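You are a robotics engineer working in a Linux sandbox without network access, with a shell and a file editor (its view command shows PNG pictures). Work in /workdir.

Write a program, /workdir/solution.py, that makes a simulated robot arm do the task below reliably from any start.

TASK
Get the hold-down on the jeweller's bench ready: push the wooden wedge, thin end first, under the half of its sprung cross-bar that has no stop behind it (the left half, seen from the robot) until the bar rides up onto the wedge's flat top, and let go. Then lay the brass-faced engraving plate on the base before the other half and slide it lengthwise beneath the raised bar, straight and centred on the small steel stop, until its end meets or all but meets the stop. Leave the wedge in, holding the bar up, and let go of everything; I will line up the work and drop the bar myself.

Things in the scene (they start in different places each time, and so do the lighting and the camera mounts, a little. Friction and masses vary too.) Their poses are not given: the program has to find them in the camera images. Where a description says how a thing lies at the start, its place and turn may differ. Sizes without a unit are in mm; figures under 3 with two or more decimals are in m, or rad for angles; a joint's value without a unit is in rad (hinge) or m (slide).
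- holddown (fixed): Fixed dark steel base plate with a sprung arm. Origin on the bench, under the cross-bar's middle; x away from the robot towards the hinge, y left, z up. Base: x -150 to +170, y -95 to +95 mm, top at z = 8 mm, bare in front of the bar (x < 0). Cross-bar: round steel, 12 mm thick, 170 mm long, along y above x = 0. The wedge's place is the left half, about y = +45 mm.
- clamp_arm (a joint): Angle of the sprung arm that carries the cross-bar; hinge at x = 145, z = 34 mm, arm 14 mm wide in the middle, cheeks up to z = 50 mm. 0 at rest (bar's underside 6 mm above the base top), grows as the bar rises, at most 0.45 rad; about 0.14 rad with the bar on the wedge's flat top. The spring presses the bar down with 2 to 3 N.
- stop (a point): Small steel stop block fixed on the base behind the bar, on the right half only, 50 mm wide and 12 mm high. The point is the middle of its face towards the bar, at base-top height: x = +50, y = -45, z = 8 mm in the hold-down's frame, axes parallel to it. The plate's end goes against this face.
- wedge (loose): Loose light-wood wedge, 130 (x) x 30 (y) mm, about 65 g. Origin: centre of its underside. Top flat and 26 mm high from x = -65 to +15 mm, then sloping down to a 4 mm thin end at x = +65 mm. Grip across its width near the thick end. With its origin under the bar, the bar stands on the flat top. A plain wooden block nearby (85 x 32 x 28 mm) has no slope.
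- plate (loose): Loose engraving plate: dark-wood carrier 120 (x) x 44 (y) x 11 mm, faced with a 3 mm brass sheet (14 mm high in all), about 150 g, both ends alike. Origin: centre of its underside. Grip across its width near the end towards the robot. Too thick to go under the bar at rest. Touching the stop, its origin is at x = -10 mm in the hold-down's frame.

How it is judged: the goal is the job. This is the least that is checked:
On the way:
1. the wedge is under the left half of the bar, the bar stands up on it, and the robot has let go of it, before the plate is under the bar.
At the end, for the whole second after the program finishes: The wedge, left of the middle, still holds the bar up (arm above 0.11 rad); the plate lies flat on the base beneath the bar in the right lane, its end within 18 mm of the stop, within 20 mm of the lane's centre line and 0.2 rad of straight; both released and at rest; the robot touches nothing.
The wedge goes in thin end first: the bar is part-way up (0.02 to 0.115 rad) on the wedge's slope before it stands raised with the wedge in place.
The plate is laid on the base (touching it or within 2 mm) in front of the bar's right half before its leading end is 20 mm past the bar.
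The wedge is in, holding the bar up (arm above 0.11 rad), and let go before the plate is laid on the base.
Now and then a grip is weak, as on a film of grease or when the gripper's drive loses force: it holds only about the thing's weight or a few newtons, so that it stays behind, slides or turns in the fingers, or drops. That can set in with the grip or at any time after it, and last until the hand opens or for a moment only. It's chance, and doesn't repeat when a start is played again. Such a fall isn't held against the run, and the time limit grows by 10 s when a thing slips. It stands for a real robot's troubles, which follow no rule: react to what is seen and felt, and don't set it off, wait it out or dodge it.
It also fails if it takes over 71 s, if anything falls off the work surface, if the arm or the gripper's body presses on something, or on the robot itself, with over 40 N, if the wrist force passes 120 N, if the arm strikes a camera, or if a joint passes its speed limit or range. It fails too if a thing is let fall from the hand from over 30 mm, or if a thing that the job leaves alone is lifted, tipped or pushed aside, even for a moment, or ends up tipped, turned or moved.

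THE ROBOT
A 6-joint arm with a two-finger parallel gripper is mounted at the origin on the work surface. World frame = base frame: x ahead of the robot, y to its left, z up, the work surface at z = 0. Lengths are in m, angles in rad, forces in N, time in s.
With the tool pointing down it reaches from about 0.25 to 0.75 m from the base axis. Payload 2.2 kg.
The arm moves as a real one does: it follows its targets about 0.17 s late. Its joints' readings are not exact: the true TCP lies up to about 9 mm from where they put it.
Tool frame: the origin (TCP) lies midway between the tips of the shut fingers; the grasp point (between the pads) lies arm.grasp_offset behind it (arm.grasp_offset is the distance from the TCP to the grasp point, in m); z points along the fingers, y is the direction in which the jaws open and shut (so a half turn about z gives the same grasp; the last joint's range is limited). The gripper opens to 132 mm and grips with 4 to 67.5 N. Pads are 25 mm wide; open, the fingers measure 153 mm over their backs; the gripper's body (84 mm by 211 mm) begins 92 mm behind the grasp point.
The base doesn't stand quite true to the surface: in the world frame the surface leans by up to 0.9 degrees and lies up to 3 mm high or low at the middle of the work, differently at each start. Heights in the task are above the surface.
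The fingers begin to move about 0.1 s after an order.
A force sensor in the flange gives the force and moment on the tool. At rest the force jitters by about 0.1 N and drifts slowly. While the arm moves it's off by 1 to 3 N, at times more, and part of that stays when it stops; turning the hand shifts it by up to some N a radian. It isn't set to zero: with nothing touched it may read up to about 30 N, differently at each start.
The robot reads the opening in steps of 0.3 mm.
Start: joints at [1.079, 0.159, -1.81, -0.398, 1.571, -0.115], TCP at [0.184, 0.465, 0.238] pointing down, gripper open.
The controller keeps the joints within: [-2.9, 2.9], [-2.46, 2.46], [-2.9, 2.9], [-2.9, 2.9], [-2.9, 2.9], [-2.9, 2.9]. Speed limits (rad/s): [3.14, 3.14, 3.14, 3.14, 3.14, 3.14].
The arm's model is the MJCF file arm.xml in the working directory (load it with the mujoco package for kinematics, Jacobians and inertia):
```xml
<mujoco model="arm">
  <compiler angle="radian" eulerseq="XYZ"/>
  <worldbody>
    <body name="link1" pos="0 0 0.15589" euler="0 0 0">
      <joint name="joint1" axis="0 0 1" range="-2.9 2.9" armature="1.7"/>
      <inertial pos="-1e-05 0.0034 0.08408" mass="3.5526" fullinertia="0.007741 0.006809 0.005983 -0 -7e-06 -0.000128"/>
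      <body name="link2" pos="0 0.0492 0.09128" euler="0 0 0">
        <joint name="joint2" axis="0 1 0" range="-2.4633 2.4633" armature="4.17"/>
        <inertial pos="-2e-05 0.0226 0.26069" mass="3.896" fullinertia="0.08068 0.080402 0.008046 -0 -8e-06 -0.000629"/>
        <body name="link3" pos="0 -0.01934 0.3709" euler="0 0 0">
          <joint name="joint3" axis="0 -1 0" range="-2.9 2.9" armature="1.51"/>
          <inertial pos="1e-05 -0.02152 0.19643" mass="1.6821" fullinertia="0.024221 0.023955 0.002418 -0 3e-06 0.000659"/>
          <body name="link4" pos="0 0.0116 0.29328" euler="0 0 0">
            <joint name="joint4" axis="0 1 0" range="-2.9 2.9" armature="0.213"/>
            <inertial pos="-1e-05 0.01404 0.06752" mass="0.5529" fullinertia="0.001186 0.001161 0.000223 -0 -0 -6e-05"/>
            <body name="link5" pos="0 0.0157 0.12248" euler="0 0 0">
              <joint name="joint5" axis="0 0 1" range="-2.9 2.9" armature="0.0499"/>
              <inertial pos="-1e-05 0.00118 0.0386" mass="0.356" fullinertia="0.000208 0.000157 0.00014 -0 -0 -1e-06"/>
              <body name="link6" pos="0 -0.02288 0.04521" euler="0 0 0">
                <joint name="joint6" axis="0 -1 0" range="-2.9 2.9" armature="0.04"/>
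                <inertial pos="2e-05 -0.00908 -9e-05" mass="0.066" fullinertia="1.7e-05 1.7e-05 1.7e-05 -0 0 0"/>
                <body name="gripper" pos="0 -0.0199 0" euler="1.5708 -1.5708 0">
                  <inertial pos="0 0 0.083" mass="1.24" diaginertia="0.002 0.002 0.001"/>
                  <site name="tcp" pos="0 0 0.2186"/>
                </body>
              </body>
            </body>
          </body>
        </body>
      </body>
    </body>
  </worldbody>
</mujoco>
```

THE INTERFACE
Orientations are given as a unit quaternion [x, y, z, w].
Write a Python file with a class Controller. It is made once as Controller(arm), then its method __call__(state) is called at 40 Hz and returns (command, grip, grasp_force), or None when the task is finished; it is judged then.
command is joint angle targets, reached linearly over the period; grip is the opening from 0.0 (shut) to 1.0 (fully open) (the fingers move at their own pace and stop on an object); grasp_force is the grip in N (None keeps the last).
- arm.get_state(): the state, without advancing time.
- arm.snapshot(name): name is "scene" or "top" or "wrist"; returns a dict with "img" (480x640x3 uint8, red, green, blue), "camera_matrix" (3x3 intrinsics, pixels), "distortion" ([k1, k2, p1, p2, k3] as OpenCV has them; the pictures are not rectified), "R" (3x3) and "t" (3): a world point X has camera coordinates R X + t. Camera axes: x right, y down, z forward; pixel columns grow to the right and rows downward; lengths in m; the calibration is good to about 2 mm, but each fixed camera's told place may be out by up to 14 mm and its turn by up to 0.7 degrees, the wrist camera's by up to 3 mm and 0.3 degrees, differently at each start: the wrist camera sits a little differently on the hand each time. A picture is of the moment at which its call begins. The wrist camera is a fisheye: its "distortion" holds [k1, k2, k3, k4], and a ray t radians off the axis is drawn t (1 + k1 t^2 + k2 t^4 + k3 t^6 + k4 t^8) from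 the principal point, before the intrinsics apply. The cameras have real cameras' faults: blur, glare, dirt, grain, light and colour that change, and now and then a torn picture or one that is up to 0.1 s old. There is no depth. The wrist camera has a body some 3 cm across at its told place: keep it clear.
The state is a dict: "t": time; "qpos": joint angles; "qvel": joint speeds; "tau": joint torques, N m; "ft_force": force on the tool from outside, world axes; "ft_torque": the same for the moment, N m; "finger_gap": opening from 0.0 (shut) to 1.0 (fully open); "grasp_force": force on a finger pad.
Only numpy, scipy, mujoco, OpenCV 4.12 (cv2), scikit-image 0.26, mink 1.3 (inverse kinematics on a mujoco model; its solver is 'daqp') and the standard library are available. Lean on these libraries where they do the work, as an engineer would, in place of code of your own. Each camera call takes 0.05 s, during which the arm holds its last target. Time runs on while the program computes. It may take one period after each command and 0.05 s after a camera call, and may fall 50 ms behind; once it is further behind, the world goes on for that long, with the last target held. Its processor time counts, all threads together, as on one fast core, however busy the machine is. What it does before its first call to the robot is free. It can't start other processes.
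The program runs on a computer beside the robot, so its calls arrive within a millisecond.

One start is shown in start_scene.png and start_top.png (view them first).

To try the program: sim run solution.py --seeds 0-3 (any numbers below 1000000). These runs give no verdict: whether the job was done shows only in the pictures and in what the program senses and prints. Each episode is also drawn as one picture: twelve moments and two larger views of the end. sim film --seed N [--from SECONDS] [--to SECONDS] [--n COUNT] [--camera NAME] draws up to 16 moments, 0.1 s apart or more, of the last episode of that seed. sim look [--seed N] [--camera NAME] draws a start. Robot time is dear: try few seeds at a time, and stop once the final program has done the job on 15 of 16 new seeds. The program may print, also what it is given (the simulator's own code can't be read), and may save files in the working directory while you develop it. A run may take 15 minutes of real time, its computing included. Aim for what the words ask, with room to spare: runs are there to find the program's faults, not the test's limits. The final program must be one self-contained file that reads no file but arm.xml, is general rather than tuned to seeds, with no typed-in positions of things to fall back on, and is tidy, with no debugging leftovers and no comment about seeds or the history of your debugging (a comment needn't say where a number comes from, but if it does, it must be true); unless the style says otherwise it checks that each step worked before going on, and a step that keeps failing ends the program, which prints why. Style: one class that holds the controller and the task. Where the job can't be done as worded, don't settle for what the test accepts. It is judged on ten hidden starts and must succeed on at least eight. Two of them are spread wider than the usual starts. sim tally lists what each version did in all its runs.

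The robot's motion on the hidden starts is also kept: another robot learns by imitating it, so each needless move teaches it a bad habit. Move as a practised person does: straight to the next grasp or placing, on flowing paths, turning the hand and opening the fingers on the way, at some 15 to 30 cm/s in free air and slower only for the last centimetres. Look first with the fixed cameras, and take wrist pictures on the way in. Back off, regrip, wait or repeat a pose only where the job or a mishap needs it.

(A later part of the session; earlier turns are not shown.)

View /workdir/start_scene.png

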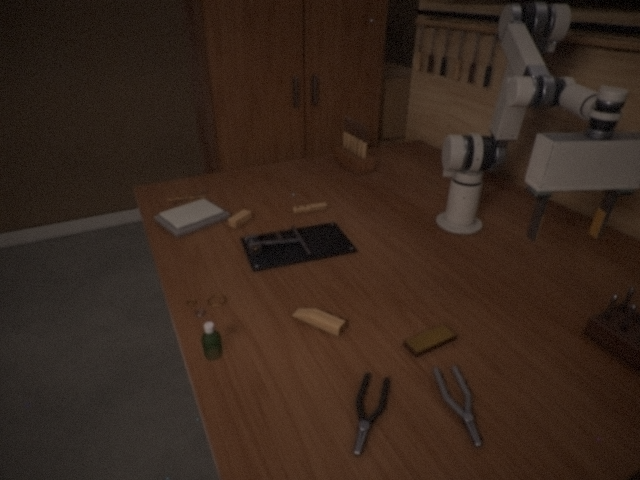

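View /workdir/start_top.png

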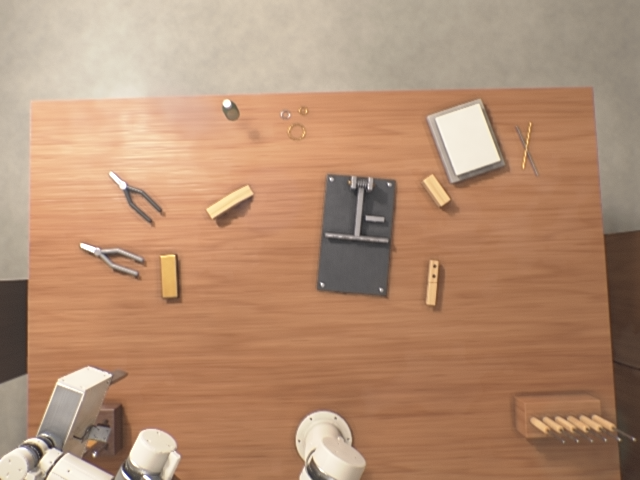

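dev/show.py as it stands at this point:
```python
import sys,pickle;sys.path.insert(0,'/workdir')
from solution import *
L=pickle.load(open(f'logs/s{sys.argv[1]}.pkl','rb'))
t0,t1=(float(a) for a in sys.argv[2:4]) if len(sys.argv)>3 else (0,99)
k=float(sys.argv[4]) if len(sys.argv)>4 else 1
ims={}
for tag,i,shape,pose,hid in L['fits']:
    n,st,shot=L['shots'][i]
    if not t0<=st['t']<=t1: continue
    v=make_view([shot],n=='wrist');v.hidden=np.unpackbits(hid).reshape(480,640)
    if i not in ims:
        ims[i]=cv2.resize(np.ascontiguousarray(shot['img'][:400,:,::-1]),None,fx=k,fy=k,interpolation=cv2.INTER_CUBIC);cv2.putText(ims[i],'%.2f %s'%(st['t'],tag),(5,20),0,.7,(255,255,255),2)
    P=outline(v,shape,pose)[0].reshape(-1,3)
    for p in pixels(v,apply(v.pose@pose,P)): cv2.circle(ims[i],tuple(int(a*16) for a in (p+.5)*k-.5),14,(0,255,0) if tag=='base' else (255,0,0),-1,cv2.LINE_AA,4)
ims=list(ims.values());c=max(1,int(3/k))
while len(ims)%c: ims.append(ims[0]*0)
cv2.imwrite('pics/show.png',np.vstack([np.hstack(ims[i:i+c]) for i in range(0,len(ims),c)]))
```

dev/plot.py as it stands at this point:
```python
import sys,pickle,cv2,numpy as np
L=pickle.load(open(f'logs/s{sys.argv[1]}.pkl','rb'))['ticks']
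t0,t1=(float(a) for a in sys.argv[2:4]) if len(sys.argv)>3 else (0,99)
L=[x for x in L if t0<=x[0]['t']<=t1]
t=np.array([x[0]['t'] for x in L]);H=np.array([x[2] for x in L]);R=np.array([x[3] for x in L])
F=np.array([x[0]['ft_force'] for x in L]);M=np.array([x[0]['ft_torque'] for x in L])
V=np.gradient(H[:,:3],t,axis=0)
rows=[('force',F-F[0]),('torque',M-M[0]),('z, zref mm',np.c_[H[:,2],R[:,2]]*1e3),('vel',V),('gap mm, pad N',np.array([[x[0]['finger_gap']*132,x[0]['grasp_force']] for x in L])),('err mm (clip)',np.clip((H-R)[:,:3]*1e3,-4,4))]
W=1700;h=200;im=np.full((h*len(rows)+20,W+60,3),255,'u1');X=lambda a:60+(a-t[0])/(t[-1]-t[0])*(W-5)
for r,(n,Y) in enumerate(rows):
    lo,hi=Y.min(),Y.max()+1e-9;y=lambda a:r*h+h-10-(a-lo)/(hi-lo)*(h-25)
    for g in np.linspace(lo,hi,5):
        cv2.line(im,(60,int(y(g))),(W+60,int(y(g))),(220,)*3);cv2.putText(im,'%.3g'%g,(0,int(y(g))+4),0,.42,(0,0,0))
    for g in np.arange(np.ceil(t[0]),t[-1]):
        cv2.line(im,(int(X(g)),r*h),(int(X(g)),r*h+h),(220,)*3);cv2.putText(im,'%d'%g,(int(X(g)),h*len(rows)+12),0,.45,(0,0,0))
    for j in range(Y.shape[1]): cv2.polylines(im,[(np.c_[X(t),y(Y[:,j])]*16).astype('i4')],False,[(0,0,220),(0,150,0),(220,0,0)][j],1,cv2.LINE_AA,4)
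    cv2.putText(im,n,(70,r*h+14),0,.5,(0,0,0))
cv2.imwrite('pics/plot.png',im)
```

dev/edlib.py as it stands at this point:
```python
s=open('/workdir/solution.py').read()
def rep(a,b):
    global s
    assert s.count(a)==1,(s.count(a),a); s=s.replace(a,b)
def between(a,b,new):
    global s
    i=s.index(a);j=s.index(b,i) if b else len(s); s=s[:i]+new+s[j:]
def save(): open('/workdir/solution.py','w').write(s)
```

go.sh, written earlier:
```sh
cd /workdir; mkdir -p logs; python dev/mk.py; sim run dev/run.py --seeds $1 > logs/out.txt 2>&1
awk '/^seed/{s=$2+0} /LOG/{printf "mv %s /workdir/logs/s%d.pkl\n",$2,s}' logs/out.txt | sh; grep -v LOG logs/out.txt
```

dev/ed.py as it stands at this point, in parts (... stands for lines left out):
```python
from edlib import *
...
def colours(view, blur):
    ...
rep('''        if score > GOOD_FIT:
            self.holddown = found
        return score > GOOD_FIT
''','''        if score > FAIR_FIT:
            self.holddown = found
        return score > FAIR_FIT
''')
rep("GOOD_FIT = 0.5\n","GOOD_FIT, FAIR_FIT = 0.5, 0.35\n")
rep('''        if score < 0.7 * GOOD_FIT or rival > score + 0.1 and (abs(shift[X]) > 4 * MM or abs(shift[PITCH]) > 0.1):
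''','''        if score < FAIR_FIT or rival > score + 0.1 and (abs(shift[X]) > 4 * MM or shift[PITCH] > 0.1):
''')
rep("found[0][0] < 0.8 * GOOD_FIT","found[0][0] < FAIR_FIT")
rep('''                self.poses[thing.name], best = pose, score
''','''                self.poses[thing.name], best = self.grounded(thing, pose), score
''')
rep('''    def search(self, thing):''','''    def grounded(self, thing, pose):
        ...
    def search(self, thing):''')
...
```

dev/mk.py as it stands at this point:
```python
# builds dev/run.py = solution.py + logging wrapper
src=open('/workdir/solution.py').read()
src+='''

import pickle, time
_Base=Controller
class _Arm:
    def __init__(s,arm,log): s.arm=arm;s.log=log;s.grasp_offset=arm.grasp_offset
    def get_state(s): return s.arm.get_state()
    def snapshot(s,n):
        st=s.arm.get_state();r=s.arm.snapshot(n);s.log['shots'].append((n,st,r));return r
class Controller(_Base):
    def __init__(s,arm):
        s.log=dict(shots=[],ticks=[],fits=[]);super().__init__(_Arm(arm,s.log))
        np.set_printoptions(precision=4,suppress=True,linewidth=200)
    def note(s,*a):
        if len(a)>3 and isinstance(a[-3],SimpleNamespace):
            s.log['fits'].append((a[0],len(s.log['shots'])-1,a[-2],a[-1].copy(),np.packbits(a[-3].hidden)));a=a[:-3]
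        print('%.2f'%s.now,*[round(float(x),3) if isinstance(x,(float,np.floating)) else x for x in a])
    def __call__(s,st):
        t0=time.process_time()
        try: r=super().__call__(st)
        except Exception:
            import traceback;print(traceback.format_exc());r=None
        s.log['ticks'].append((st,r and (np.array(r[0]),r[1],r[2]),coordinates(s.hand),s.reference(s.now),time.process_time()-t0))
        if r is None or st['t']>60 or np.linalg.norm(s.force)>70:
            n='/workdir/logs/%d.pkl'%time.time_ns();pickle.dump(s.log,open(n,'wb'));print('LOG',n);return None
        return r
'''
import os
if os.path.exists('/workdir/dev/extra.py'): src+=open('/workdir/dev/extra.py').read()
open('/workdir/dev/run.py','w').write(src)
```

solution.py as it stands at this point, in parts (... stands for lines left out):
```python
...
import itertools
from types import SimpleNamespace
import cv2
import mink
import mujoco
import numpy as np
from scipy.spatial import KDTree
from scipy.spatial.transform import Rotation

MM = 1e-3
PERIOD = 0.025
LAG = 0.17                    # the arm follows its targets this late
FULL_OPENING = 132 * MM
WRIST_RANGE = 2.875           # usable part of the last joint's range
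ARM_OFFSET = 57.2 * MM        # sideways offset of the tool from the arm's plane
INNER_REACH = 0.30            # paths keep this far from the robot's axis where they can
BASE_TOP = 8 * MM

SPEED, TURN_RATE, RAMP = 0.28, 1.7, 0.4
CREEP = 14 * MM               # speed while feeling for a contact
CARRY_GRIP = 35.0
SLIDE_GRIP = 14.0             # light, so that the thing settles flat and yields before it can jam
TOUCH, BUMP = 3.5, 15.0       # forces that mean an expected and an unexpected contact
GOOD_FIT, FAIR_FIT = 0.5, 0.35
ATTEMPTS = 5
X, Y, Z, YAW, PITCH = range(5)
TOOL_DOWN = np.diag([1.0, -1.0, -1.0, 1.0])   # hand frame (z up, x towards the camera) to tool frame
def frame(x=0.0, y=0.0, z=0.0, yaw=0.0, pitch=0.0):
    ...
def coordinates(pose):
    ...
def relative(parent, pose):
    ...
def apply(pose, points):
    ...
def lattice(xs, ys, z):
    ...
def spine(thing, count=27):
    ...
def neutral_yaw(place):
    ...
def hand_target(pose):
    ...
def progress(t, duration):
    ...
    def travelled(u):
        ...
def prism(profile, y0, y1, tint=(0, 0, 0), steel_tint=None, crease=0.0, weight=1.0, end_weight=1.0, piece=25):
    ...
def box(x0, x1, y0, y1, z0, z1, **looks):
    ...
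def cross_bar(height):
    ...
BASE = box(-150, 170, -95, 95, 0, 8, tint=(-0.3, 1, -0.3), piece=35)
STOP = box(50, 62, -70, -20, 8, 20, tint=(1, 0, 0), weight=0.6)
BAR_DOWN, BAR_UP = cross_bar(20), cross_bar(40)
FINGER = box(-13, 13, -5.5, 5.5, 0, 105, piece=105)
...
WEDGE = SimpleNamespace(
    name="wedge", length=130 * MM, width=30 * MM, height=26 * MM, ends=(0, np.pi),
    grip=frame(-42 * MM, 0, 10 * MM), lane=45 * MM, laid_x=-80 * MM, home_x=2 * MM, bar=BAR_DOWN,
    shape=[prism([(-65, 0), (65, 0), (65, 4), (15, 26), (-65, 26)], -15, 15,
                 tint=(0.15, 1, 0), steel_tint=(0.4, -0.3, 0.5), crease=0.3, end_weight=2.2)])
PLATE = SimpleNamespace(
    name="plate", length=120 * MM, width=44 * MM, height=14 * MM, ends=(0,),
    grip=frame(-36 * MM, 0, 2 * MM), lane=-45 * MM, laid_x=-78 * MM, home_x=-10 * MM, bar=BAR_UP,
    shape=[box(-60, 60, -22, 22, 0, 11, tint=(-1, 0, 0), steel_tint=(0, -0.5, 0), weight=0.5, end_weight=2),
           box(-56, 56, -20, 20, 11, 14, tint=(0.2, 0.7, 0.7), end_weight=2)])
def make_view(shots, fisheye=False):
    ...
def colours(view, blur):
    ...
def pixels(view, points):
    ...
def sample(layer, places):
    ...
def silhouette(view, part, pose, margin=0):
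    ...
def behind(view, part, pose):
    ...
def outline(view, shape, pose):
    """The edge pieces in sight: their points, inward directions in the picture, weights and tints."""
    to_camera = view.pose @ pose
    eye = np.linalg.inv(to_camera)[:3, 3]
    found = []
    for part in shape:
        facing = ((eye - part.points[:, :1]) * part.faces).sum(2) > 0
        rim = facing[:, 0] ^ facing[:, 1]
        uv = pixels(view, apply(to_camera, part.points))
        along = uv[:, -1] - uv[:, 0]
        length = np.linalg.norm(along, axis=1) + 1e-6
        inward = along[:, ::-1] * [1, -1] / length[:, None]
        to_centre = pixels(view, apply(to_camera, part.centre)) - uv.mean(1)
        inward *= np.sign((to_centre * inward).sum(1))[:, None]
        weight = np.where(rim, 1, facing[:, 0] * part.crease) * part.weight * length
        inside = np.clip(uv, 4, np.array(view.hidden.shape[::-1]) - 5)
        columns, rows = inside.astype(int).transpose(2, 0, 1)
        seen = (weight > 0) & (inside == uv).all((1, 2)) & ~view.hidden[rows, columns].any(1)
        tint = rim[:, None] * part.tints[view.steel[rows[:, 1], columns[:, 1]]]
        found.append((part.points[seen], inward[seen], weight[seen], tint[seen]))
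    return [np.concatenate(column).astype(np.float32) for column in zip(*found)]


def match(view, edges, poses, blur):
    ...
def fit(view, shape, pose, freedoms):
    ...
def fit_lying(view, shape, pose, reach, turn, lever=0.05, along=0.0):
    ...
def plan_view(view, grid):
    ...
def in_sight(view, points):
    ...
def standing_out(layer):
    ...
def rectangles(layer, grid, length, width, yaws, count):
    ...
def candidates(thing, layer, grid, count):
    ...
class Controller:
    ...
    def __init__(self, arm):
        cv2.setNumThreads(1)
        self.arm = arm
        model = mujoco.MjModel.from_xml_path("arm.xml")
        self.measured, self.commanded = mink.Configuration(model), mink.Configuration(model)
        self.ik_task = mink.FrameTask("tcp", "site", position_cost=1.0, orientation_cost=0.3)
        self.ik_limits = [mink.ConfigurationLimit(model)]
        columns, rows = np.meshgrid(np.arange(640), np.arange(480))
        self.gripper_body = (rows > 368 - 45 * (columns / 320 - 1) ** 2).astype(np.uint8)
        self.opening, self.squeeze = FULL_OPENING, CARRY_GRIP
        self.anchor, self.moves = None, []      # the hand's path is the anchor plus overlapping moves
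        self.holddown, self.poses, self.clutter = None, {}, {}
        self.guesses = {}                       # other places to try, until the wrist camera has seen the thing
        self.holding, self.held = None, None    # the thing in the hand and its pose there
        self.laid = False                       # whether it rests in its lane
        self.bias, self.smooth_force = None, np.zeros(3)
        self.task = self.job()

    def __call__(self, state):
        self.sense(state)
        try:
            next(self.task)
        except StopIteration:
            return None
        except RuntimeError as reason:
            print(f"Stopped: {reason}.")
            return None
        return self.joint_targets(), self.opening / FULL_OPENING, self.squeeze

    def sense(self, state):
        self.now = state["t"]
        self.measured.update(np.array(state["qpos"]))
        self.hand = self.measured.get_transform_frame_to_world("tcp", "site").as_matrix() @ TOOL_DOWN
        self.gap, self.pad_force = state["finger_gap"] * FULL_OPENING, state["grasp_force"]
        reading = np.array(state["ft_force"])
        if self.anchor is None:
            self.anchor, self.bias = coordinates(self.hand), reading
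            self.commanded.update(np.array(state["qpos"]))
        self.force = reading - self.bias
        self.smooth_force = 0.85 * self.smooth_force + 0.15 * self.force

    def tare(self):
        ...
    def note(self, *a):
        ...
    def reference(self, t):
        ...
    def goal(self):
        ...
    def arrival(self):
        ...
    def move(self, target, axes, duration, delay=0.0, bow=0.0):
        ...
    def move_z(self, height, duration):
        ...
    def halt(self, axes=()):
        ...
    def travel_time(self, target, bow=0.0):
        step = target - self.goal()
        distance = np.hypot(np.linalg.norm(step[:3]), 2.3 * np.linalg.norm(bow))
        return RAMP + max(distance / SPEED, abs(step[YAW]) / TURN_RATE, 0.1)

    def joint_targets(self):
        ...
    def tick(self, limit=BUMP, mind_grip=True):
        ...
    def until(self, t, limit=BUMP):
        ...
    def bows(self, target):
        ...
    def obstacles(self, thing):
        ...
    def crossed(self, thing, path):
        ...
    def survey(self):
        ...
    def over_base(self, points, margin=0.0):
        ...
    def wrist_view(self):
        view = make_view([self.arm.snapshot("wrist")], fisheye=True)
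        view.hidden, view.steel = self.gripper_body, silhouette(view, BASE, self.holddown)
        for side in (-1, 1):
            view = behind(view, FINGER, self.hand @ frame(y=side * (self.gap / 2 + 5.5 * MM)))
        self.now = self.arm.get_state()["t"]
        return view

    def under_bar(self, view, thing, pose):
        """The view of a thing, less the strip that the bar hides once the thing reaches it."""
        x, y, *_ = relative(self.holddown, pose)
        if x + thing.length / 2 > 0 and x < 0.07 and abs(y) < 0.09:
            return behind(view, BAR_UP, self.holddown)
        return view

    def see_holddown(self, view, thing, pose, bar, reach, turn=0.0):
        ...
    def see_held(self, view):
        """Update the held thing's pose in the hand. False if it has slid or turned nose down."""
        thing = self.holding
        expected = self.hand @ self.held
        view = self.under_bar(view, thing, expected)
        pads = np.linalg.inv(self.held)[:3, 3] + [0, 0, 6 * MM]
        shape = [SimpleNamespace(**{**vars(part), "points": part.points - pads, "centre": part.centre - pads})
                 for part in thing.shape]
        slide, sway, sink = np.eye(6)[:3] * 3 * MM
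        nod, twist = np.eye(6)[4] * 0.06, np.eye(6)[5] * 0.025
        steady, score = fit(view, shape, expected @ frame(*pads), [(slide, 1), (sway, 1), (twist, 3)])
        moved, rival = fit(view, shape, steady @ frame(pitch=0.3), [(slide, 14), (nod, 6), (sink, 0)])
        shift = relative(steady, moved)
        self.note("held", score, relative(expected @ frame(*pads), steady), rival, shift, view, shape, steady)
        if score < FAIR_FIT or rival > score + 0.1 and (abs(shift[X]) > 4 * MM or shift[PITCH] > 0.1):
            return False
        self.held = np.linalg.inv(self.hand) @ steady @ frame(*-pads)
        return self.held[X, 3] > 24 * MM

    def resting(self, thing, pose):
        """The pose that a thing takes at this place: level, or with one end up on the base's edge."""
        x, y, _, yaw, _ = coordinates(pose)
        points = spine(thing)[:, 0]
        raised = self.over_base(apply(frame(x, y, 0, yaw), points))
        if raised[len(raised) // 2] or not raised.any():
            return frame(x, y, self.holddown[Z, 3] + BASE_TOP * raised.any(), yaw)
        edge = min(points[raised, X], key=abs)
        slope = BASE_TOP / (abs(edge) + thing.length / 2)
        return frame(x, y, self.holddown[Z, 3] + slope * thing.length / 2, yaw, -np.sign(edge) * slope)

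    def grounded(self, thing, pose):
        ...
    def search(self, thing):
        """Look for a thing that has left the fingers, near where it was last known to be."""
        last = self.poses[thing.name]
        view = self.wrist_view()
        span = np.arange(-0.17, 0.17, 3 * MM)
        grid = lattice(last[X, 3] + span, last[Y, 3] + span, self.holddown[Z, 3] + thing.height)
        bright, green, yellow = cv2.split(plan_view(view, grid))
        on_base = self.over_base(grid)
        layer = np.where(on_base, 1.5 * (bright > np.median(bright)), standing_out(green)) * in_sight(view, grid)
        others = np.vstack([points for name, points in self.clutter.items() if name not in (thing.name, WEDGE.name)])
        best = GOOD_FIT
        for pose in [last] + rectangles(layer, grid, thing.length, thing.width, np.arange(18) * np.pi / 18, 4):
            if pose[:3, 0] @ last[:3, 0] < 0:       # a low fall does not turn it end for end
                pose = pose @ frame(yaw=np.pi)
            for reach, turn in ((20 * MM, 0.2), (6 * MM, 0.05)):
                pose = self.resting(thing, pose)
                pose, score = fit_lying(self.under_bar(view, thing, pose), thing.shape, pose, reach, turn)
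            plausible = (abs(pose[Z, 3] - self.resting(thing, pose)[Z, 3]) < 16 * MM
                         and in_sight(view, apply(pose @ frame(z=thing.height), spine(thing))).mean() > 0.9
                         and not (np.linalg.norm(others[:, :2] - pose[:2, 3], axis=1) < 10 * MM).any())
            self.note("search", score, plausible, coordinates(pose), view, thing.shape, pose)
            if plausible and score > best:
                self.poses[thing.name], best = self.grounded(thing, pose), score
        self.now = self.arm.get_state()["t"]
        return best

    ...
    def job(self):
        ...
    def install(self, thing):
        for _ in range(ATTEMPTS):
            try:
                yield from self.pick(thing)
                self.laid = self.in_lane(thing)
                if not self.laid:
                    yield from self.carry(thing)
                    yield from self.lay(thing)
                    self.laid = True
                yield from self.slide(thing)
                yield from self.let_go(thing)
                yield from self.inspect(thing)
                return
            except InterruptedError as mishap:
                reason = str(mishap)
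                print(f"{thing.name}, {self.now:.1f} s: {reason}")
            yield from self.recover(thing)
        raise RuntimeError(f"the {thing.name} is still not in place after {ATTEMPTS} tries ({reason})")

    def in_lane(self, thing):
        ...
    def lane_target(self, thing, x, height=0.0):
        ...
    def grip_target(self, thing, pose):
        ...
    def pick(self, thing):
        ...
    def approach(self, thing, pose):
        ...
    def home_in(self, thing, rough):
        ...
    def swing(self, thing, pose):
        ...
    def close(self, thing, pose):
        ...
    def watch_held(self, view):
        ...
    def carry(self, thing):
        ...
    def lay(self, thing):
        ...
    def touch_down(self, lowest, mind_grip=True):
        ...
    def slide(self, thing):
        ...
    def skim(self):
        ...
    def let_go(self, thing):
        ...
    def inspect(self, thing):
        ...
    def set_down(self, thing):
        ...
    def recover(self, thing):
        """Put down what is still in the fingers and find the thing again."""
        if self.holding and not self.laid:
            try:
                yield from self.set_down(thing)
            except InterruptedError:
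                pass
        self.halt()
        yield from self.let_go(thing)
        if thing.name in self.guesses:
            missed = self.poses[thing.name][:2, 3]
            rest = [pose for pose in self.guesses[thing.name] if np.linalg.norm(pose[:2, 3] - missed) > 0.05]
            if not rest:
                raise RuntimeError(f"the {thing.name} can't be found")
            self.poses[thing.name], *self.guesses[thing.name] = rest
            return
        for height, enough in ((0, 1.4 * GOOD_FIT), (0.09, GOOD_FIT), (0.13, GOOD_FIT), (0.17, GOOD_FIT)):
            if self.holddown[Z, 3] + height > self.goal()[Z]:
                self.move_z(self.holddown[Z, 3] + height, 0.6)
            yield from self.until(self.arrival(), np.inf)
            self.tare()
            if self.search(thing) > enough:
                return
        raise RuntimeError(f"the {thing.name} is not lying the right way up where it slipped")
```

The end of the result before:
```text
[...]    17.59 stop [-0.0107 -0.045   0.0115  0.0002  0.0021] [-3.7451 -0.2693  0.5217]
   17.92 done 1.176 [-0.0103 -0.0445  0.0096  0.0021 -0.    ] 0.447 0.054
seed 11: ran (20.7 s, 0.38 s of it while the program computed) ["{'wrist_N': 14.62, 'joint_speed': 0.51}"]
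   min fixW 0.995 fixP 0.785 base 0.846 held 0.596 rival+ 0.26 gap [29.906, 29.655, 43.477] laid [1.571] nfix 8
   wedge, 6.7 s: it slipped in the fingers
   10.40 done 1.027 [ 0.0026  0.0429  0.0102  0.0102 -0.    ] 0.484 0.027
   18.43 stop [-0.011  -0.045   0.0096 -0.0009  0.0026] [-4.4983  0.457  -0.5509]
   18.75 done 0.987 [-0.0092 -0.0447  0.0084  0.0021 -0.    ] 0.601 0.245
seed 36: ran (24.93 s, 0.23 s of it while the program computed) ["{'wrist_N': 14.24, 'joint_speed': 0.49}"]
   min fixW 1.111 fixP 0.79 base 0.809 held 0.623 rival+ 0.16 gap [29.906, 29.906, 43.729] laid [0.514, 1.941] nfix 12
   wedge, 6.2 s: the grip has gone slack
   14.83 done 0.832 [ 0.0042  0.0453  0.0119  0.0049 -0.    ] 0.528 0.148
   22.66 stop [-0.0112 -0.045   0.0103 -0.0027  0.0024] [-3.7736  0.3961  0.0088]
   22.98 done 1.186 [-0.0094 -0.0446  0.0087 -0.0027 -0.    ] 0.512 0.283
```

```bash
cd /workdir; awk '/^seed 11:/,/^seed 36:/' logs/out.txt | sed -n 8,32p; awk '/^seed 9:/,/^seed 10:/' logs/out.txt | sed -n 6,26p; python dev/show.py 11 5.5 7.6; python dev/plot.py 8; sed -i 's/^L=/L=/' dev/plot.py
```

View /workdir/pics/show.png

View /workdir/pics/plot.png

```text
    3.00 turned 0.996
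    3.25 fix wedge 1.181 [ 0.5947  0.167   0.0007  2.0662 -0.    ]
    3.70 fix wedge 1.194 [ 0.5941  0.1669  0.0009  2.0673 -0.    ]
    4.38 closed 29.906 34.837 [ 0.042   0.     -0.0098  0.0004  0.0001]
    4.38 carry [ 0. -0.] 0.026 0.16
    4.92 held 1.004 [ 0.0009 -0.0007 -0.      0.0031  0.    ] 1.13 [0.002  0.     0.0035 0.     0.0951]
    5.42 held 1.061 [-0.0006  0.0007 -0.     -0.0068 -0.    ] 1.066 [ 0.0001  0.     -0.0003  0.      0.0061]
    5.92 held 1.068 [-0.0004 -0.0003 -0.      0.0038 -0.    ] 1.068 [ 0.      0.     -0.      0.     -0.0019]
    6.33 held 0.82 [ 0.0006 -0.0002  0.     -0.0011  0.    ] 0.926 [-0.0113 -0.      0.0041  0.     -0.0462]
    6.38 held 0.813 [-0.0075 -0.0039  0.     -0.0725 -0.    ] 0.485 [-0.0225  0.      0.008   0.     -0.0394]
    6.38 base 0.992 [ 0.4683 -0.0776  0.0015 -0.2119 -0.    ]
    6.62 held 0.596 [-0.0011  0.0041 -0.      0.0775 -0.    ] 0.857 [ 0.0076  0.     -0.0002  0.     -0.0477]
    6.67 held 0.619 [ 0.0013  0.0041 -0.      0.0775 -0.    ] 0.876 [ 0.006   0.      0.0014  0.     -0.0012]
    wedge, 6.7 s: it slipped in the fingers
    7.50 search 0.813 True [ 0.4111 -0.0125  0.0169 -0.1472 -0.    ]
    7.50 search 0.529 True [ 0.4376 -0.0166  0.0177 -0.1494 -0.    ]
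    7.50 search 0.957 True [ 0.4112 -0.0124  0.0166 -0.1523 -0.    ]
    7.50 search 0.521 False [ 0.4834 -0.025   0.0179 -0.1791 -0.    ]
    7.50 search 0.11 True [ 0.4803 -0.0759  0.0086 -1.7138 -0.    ]
    8.25 closed 29.655 34.973 [ 0.0427 -0.0008 -0.01   -0.0025 -0.001 ]
    9.10 held 0.957 [-0.0052 -0.0003 -0.     -0.0164  0.    ] 0.969 [-0.     -0.      0.0008 -0.     -0.0205]
    9.70 held 0.986 [-0.0001  0.0003 -0.     -0.0016  0.    ] 1.008 [-0.0007  0.     -0.0002  0.     -0.042 ]
    10.40 base 0.934 [ 0.4685 -0.0757  0.0017 -0.2119 -0.    ]
    10.40 done 1.027 [ 0.0026  0.0429  0.0102  0.0102 -0.    ] 0.484 0.027
    12.07 fix plate 0.785 [ 0.4162 -0.3703  0.0104 -0.0128 -0.    ]
    3.27 fix wedge 0.565 [ 0.5436 -0.1656  0.0081 -1.8583 -0.    ]
    3.54 fix wedge 0.613 [ 0.5433 -0.1653  0.0059 -1.8608 -0.    ]
    3.54 turned 0.525
    3.82 fix wedge 0.58 [ 0.5432 -0.1649  0.0052 -1.8626 -0.    ]
    4.24 fix wedge 0.592 [ 0.5431 -0.164   0.0036 -1.8598 -0.    ]
    4.92 closed 29.655 34.876 [ 0.041  -0.0001 -0.0102  0.0025  0.    ]
    4.92 carry [-0.0465 -0.0325] 0.048 0.12
    5.47 held 0.494 [ 0.0002 -0.0015 -0.      0.0106 -0.    ] 0.347 [ 0.0013  0.     -0.0018 -0.      0.0306]
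    5.99 held 0.787 [-0.      0.0012  0.     -0.0046 -0.    ] 0.788 [ 0.0001  0.      0.0002 -0.     -0.0002]
    6.69 held 0.656 [ 0.0022  0.0002  0.     -0.0091  0.    ] 0.767 [-0.0026 -0.      0.0025  0.     -0.1383]
    6.69 base 0.905 [ 0.5497  0.0402  0.0036  0.1232 -0.    ]
    6.94 held 0.73 [ 0.0001 -0.0007  0.      0.0125 -0.    ] 0.939 [-0.001  -0.      0.0016  0.     -0.0772]
    6.94 base 1.044 [ 0.5504  0.0393  0.0046  0.1132 -0.    ]
    7.19 held 0.918 [ 0.0016 -0.0002  0.     -0.0005 -0.    ] 0.947 [-0.0018 -0.      0.001  -0.     -0.0552]
    7.19 base 1.057 [ 0.5505  0.0385  0.0042  0.1076 -0.    ]
    8.09 laid -1.202
    9.02 held 0.927 [-0.0011  0.0005  0.     -0.0185  0.    ] 0.899 [-0.0025  0.      0.0017  0.     -0.0476]
    9.67 held 0.77 [-0.0016 -0.0005 -0.      0.0064  0.    ] 0.933 [ 0.0003 -0.      0.0039  0.      0.0117]
    10.37 base 0.942 [ 0.5488  0.0382  0.0042  0.1132 -0.    ]
    10.37 done 0.965 [ 0.0041  0.0451  0.0102  0.0049 -0.    ] 0.697 0.094
    12.34 fix plate 0.768 [ 0.3427 -0.3244  0.0136 -0.3949 -0.    ]
```

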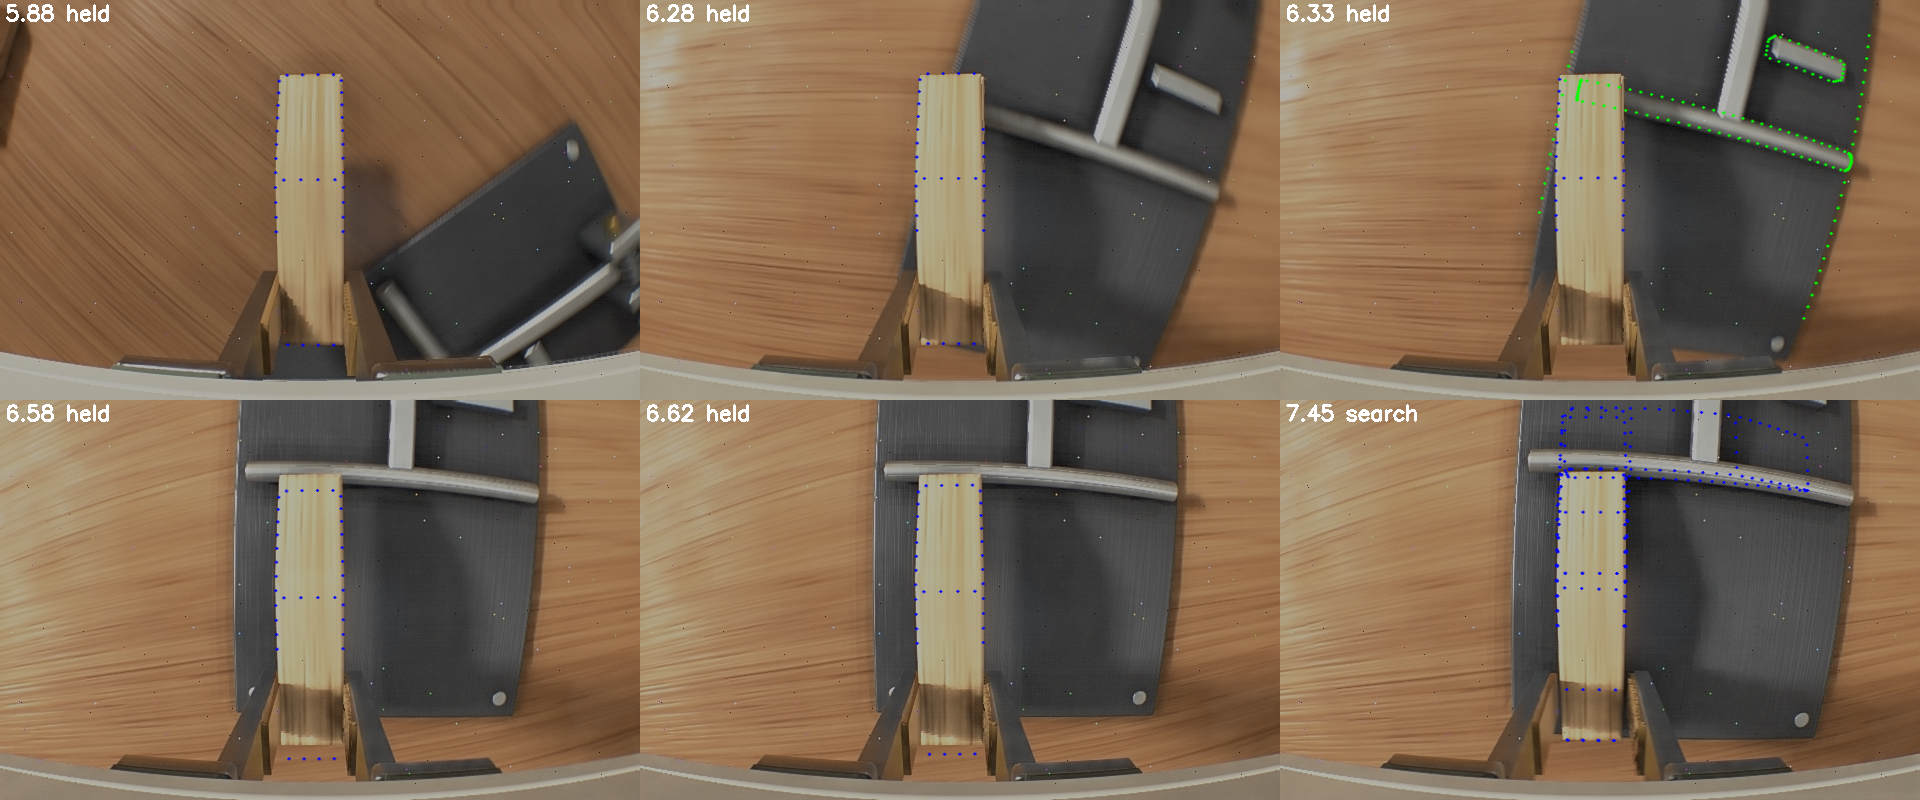

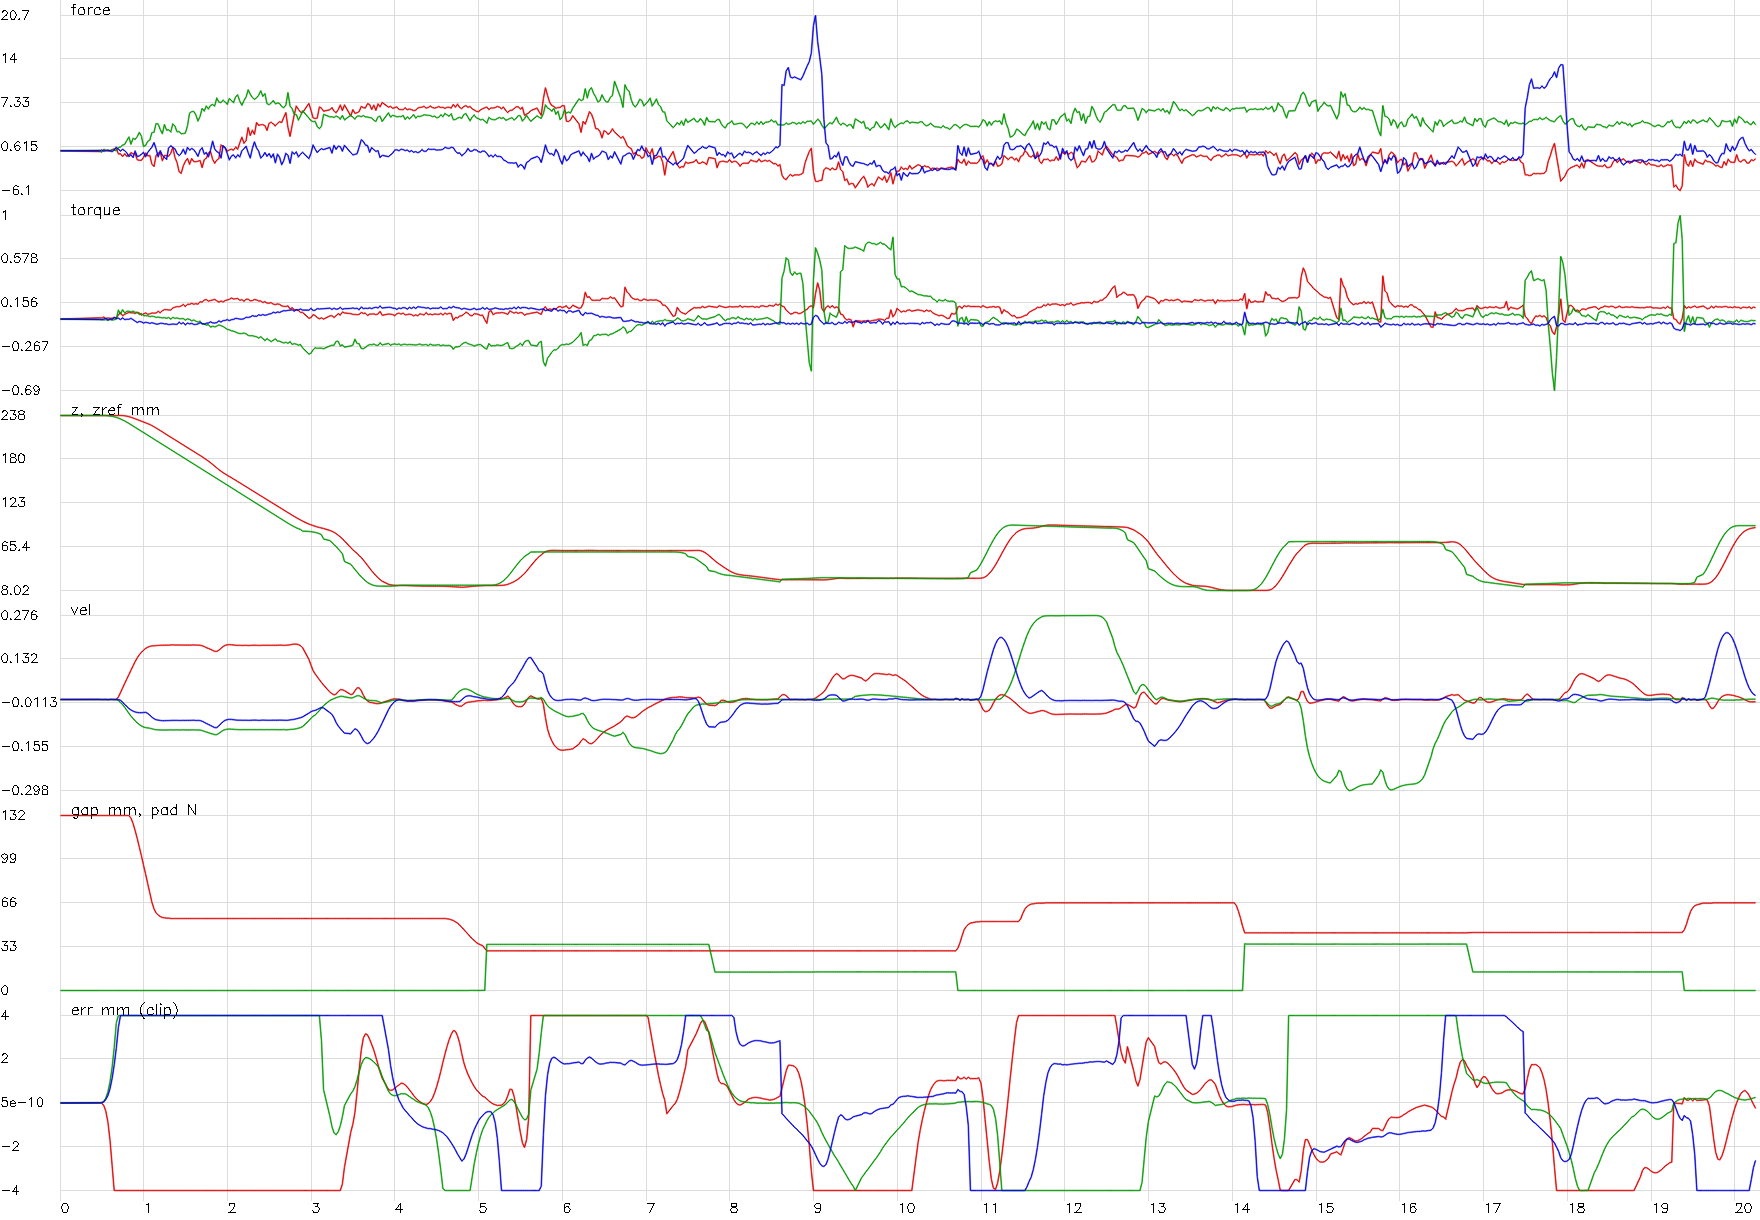

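```bash
cd /workdir; cat > dev/ed.py <<'E'
from edlib import *
rep('''        self.sense(state)
        try:''','''        self.now, self.pictures = self.now + PERIOD, 0
        self.sense(state)
        try:''')
rep('''        self.now = state["t"]
''','')
rep('''        self.anchor, self.moves = None, []  ''','''        self.now = 0.0                          # the motion's own clock; it stands still while the program lags
        self.anchor, self.moves = None, []  ''')
rep('''        view = make_view([self.arm.snapshot("wrist")], fisheye=True)
''','''        self.sense(self.arm.get_state())
        view = make_view([self.arm.snapshot("wrist")], fisheye=True)
''')
rep('''        self.now = self.arm.get_state()["t"]
        return view''','''        self.now += PICTURE_TIME * (self.pictures == 0)
        self.pictures += 1
        return view''')
rep('''        self.now = self.arm.get_state()["t"]
        return best''','''        return best''')
rep("PERIOD = 0.025\n","PERIOD, PICTURE_TIME = 0.025, 0.05\n")
rep('''        x, y, *_ = relative(self.holddown, pose)
        if x + thing.length / 2 > 0 and x < 0.07 and abs(y) < 0.09:''','''        x, y, z, *_ = relative(self.holddown, pose)
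        if -thing.length / 2 < x < 0.07 and abs(y) < 0.09 and z < 24 * MM:''')
rep('''[(slide, 1), (sway, 1), (twist, 3)])''','''[(slide, 1), (sway, 1), (twist, 3), (sink, 0)])''')
rep("shift[PITCH] > 0.1):","shift[PITCH] > 0.15):")
rep('''        self.held = np.linalg.inv(self.hand) @ steady @ frame(*-pads)
''','''        x, y, _, yaw, _ = relative(self.hand, steady @ frame(*-pads))
        self.held = frame(x, y, self.held[Z, 3], yaw)
''')
rep('''        return RAMP + max(distance / SPEED, abs(step[YAW]) / TURN_RATE, 0.1)''','''        twist = step[YAW] - neutral_yaw(target) + neutral_yaw(self.goal())
        return RAMP + max(distance / SPEED, max(abs(step[YAW]), abs(twist)) / TURN_RATE, 0.1)''')
rep("GOOD_FIT, FAIR_FIT = 0.5, 0.35","GOOD_FIT, FAIR_FIT = 0.45, 0.35")
rep("(0, 1.4 * GOOD_FIT)","(0, 1.5 * GOOD_FIT)")
rep('''print(f"{thing.name}, {self.now:.1f} s: {reason}")''','''print(f"{thing.name}, {self.arm.get_state()['t']:.1f} s: {reason}")''')
save()
E
python dev/ed.py; sed -i "s/print('%.2f'%s.now,/print('%.2f'%s.arm.get_state()['t'],/" dev/mk.py
awk '/^seed 36:/,/XX/' logs/out.txt | sed -n 10,26p; python dev/show.py 9 3 5.6
```

View /workdir/pics/show.png

```text
    5.05 fix wedge 1.131 [ 0.4407 -0.4181  0.0066  2.571  -0.    ]
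    5.72 closed 29.906 34.818 [ 0.0421 -0.0001 -0.0101 -0.002  -0.0004]
    5.72 carry [-0.0393 -0.0013] 0.048 0.08
    wedge, 6.2 s: the grip has gone slack
    6.50 search 1.231 True [ 0.4401 -0.4132  0.0092  2.6357 -0.    ]
    6.50 search 1.231 True [ 0.4402 -0.4132  0.009   2.6364 -0.    ]
    6.50 search 0.835 False [ 0.576  -0.2715  0.0161 -2.902  -0.    ]
    6.50 search 0.783 True [ 0.4268 -0.4058  0.0068  2.6353 -0.    ]
    6.50 search 0.555 False [ 0.5296 -0.2316  0.0085  1.5932 -0.    ]
    6.91 fix wedge 1.236 [ 0.4399 -0.4131  0.0078  2.6349 -0.    ]
    7.16 fix wedge 1.232 [ 0.4398 -0.4131  0.0075  2.6349 -0.    ]
    7.41 fix wedge 1.229 [ 0.4399 -0.4132  0.0081  2.6366 -0.    ]
    7.86 fix wedge 1.144 [ 0.4399 -0.4128  0.0065  2.6331 -0.    ]
    8.53 closed 29.906 34.827 [ 0.0421  0.     -0.0101 -0.0009 -0.0004]
    8.53 carry [-0.0387 -0.0013] 0.048 0.08
    9.08 held 1.111 [-0.0002 -0.0018  0.      0.0148  0.    ] 1.146 [ 0.0021 -0.     -0.0042 -0.      0.042 ]
    9.58 held 1.047 [ 0.0002 -0.0002  0.      0.0021 -0.    ] 1.058 [ 0.0009  0.     -0.0026 -0.      0.0153]
```

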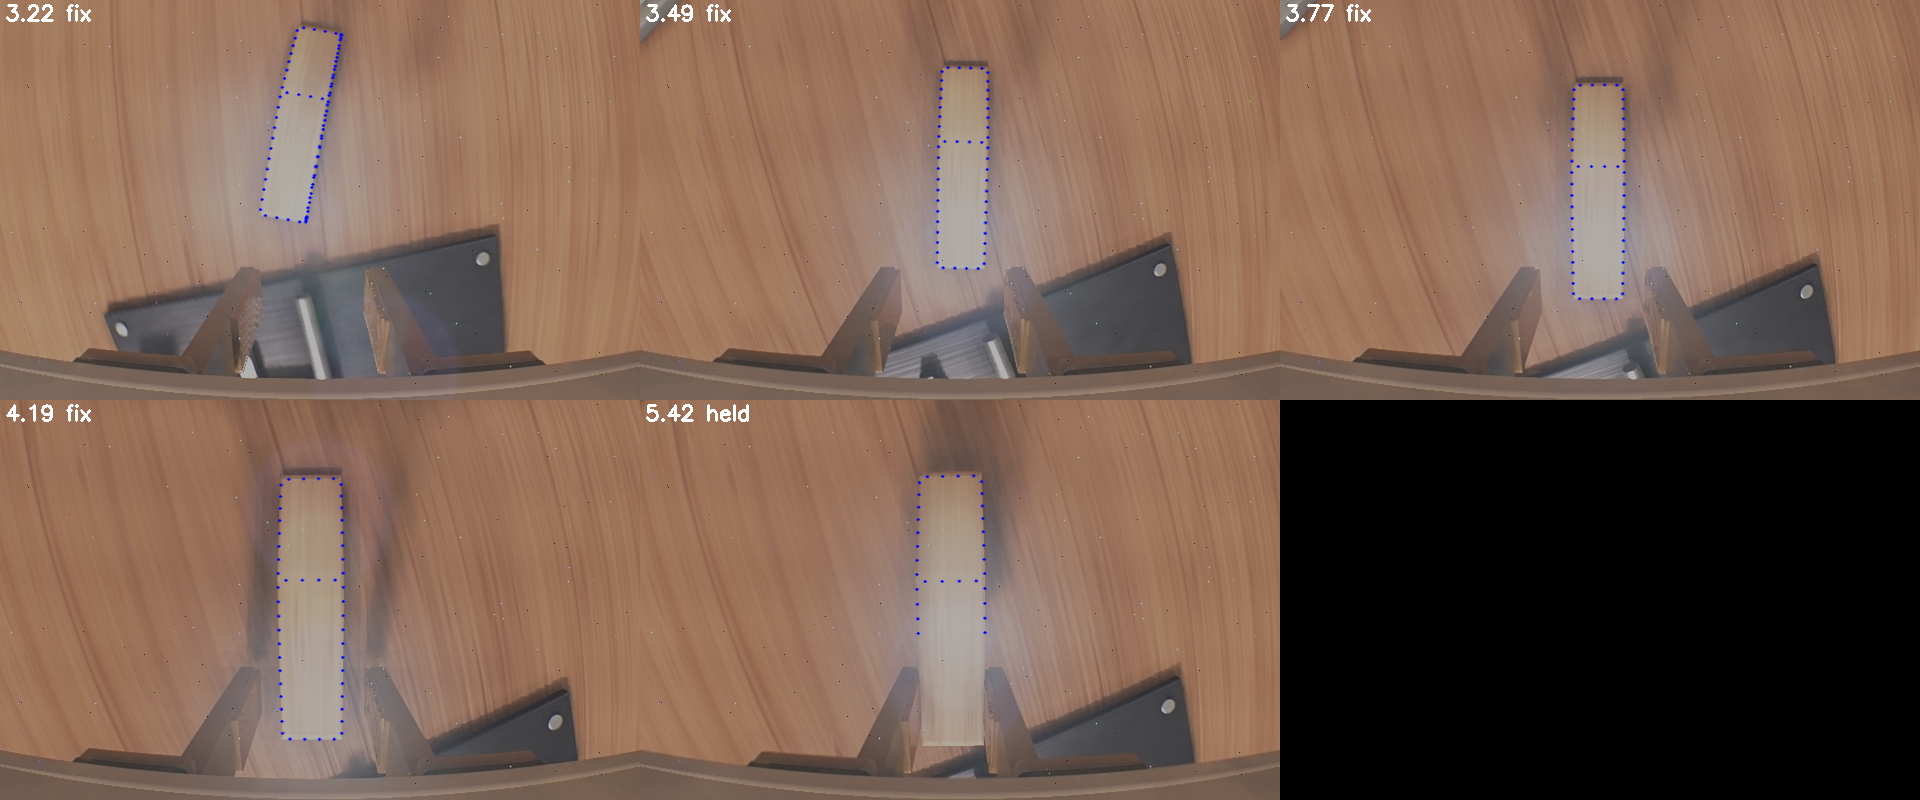

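```bash
cd /workdir; cat > dev/ed.py <<'E'
from edlib import *
rep("~view.hidden[rows, columns].any(1)","~view.hidden[rows, columns][:, 1:3].any(1)")
between("        if score < FAIR_FIT or rival","    def resting",'''        if rival > score + 0.1 and (abs(shift[X]) > 4 * MM or shift[PITCH] > 0.15):
            return False
        if score > GOOD_FIT:
            x, y, _, yaw, _ = relative(self.hand, steady @ frame(*-pads))
            self.held = frame(x, y, self.held[Z, 3], yaw)
        return score > GOOD_FIT / 2 and self.held[X, 3] > 28 * MM

''')
save()
E
python dev/ed.py; cat > dev/extra.py <<'E'

import os, json
_Logged=Controller
class Controller(_Logged):
    def __init__(s,arm):
        super().__init__(arm)
        plan=json.load(open('/workdir/dev/faults.json'));s.f=None
        for i,f in enumerate(plan):
            try: os.mkdir('/workdir/logs/lock%d'%i);s.f=f;break
            except FileExistsError: pass
        print('INJ',s.f);s.t_on=None;s.on=False;s.spent=False
    def mark(s,ph,thing):
        if s.f and s.t_on is None and [thing.name,ph]==s.f[:2]: s.t_on=s.now;s.th=thing;s.dur=None
    def carry(s,t): s.mark('carry',t);yield from super().carry(t)
    def lay(s,t): s.mark('lay',t);yield from super().lay(t)
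    def slide(s,t): s.mark('slide',t);yield from super().slide(t)
    def sense(s,st):
        super().sense(st)
        if s.on and s.f[3]!='drop':
            s.pad_force=s.squeeze
            if s.gap>s.th.width-3*MM: s.gap=s.th.width
    def __call__(s,st):
        r=super().__call__(st)
        if r is None or s.t_on is None or s.spent: return r
        u=s.now-s.t_on-s.f[2]
        if u<0: return r
        if not s.on: print('INJ on %.2f'%st['t'])
        s.on=True
        if r[1]>0 or (s.f[3]=='drop' and u>0.3): s.on=False;s.spent=True;return r
        if s.f[3]=='weak': return r[0],0.,4.
        return r[0],(s.th.width+(4 if s.f[3]=='drop' else 1.5)*MM)/FULL_OPENING,r[2]
E
cat > dev/inj.sh <<'E'
cd /workdir; rm -rf logs/lock*; echo "$2" > dev/faults.json; sh dev/go.sh $1
E
sh dev/inj.sh 12-19 '[["wedge","carry",1.0,"drop"],["plate","carry",1.1,"drop"],["wedge","lay",0.0,"drop"],["plate","lay",0.05,"drop"],["plate","carry",0.5,"weak"],["wedge","slide",0.5,"loose"],["plate","slide",0.7,"loose"],["wedge","slide",0.9,"loose"]]'
```

```text
seed 12: ran (23.12 s, 0.24 s of it while the program computed) ["{'wrist_N': 20.36, 'joint_speed': 0.29}"]
   min fixW 0.882 fixP 0.782 base 0.968 held 0.785 rival+ 0.03 gap [29.655, 43.477, 43.477] laid [1.214] nfix 12
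   INJ ['plate', 'lay', 0.05, 'drop']
   11.17 done 1.081 [ 0.004   0.0461  0.0113 -0.0046 -0.    ] 0.897 0.103
   INJ on 15.59
   plate, 15.8 s: the grip has gone slack
   20.84 stop [-0.0094 -0.045   0.0059  0.0001  0.0012] [-5.7159  0.3109  4.671 ]
   21.17 done 1.119 [-0.009  -0.0447  0.0071 -0.0015 -0.    ] 0.896 0.294
seed 13: ran (26.58 s, 0.26 s of it while the program computed) ["{'wrist_N': 11.37, 'joint_speed': 0.26}"]
   min fixW 1.023 fixP 0.824 base 0.793 held 0.777 rival+ 0.03 gap [29.655, 29.655, 43.477] laid [0.284, 2.468] nfix 12
   INJ ['wedge', 'carry', 1.0, 'drop']
   INJ on 6.16
   wedge, 6.3 s: the grip has gone slack
   14.88 done 0.982 [ 0.0039  0.0454  0.0119  0.     -0.    ] 0.669 0.136
   24.31 stop [-0.0096 -0.0449  0.0095  0.002   0.0021] [-3.6701  0.7257  0.3102]
   24.63 done 1.145 [-0.0091 -0.045   0.0092  0.0003 -0.    ] 0.642 0.395
seed 14: ran (18.51 s, 0.47 s of it while the program computed) ["{'wrist_N': 120.22, 'joint_speed': 0.42}"]
   min fixW 1.063 fixP 0.799 base 0.702 held 0.928 rival+ 0.04 gap [29.655, 29.655, 43.477, 43.729] laid [2.446] nfix 8
   INJ ['wedge', 'lay', 0.0, 'drop']
   INJ on 6.02
   wedge, 6.2 s: the grip has gone slack
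   9.82 done 0.985 [ 0.0025  0.0435  0.0108 -0.0012 -0.    ] 0.713 0.185
   plate, 13.0 s: the grip has gone slack
   14.45 tips touched -0.586
   plate, 17.4 s: the hand bumped into something
seed 15: ran (18.92 s, 0.52 s of it while the program computed) ["{'wrist_N': 120.18, 'joint_speed': 0.58}"]
   min fixW 1.018 fixP 0.42 base 1.002 held 0.678 rival+ 0.03 gap [29.906, 43.477] laid [1.696] nfix 14
   INJ ['plate', 'carry', 1.1, 'drop']
   10.12 done 0.942 [ 0.004   0.0452  0.0119 -0.0028 -0.    ] 0.73 0.212
   INJ on 14.43
   plate, 14.6 s: the grip has gone slack
   plate, 18.8 s: the hand bumped into something
seed 16: ran (25.33 s, 0.23 s of it while the program computed) ["{'wrist_N': 20.98, 'joint_speed': 0.28}"]
   min fixW 1.002 fixP 0.922 base 0.888 held 0.476 rival+ 0.2 gap [29.655, 43.477, 43.477, 43.477] laid [-0.724, 1.69] nfix 8
   INJ ['plate', 'carry', 0.5, 'weak']
   10.13 done 1.023 [ 0.0037  0.0448  0.0101 -0.0093 -0.    ] 0.717 0.305
   INJ on 14.06
   plate, 14.7 s: it slipped in the fingers
   plate, 16.6 s: the grip has gone slack
   23.06 stop [-0.0107 -0.0449  0.0104 -0.0002  0.0031] [-5.7088  0.3176  0.6705]
   23.38 done 1.151 [-0.0092 -0.0448  0.0092  0.0016 -0.    ] 0.578 0.292
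seed 17: ran (23.97 s, 0.39 s of it while the program computed) ["{'wrist_N': 20.6, 'joint_speed': 0.23}"]
   min fixW 0.917 fixP 0.802 base 0.857 held 0.091 rival+ 0.12 gap [29.655, 29.655, 39.205] laid [2.579, 6.354] nfix 12
   INJ ['wedge', 'slide', 0.5, 'loose']
   INJ on 7.44
   wedge, 8.6 s: it slipped in the fingers
   13.84 done 1.027 [ 0.0022  0.0444  0.0131 -0.003  -0.    ] 0.328 0.073
   21.67 stop [-0.0104 -0.0451  0.0143  0.      0.0006] [-4.5455  0.3463 -0.0332]
   22.02 done 1.116 [-0.0095 -0.0447  0.0081  0.003  -0.    ] 0.514 0.039
seed 18: ran (24.92 s, 0.42 s of it while the program computed) ["{'wrist_N': 21.61, 'joint_speed': 0.49}"]
   min fixW 0.899 fixP 0.694 base 0.718 held 0.178 rival+ 0.36 gap [29.906, 43.477, 43.477] laid [-1.711, -0.031] nfix 12
   INJ ['plate', 'slide', 0.7, 'loose']
   10.13 done 0.976 [ 0.0047  0.0449  0.0101  0.0017 -0.    ] 0.554 0.186
   INJ on 17.46
   plate, 18.2 s: it slipped in the fingers
   22.64 stop [-0.0127 -0.0452  0.0067  0.0006  0.0013] [-13.8425   1.7062  15.6327]
   22.97 done 0.897 [-0.0091 -0.045   0.0062 -0.0011 -0.    ] 0.501 0.255
seed 19: ran (22.89 s, 0.44 s of it while the program computed) ["{'wrist_N': 14.74, 'joint_speed': 0.31}"]
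   min fixW 0.849 fixP 0.765 base 0.753 held 0.304 rival+ 0.49 gap [29.655, 29.655, 43.477] laid [1.965, -0.525] nfix 12
   INJ ['wedge', 'slide', 0.9, 'loose']
   INJ on 7.14
   wedge, 7.9 s: it slipped in the fingers
   12.79 done 1.06 [ 0.0014  0.0448  0.0126 -0.0059 -0.    ] 0.349 0.039
   20.62 stop [-0.0121 -0.0449  0.0066 -0.0003  0.0022] [-3.6621  1.5051  0.173 ]
   20.94 done 1.062 [-0.0091 -0.0449  0.0059  0.0047 -0.    ] 0.594 0.346
```

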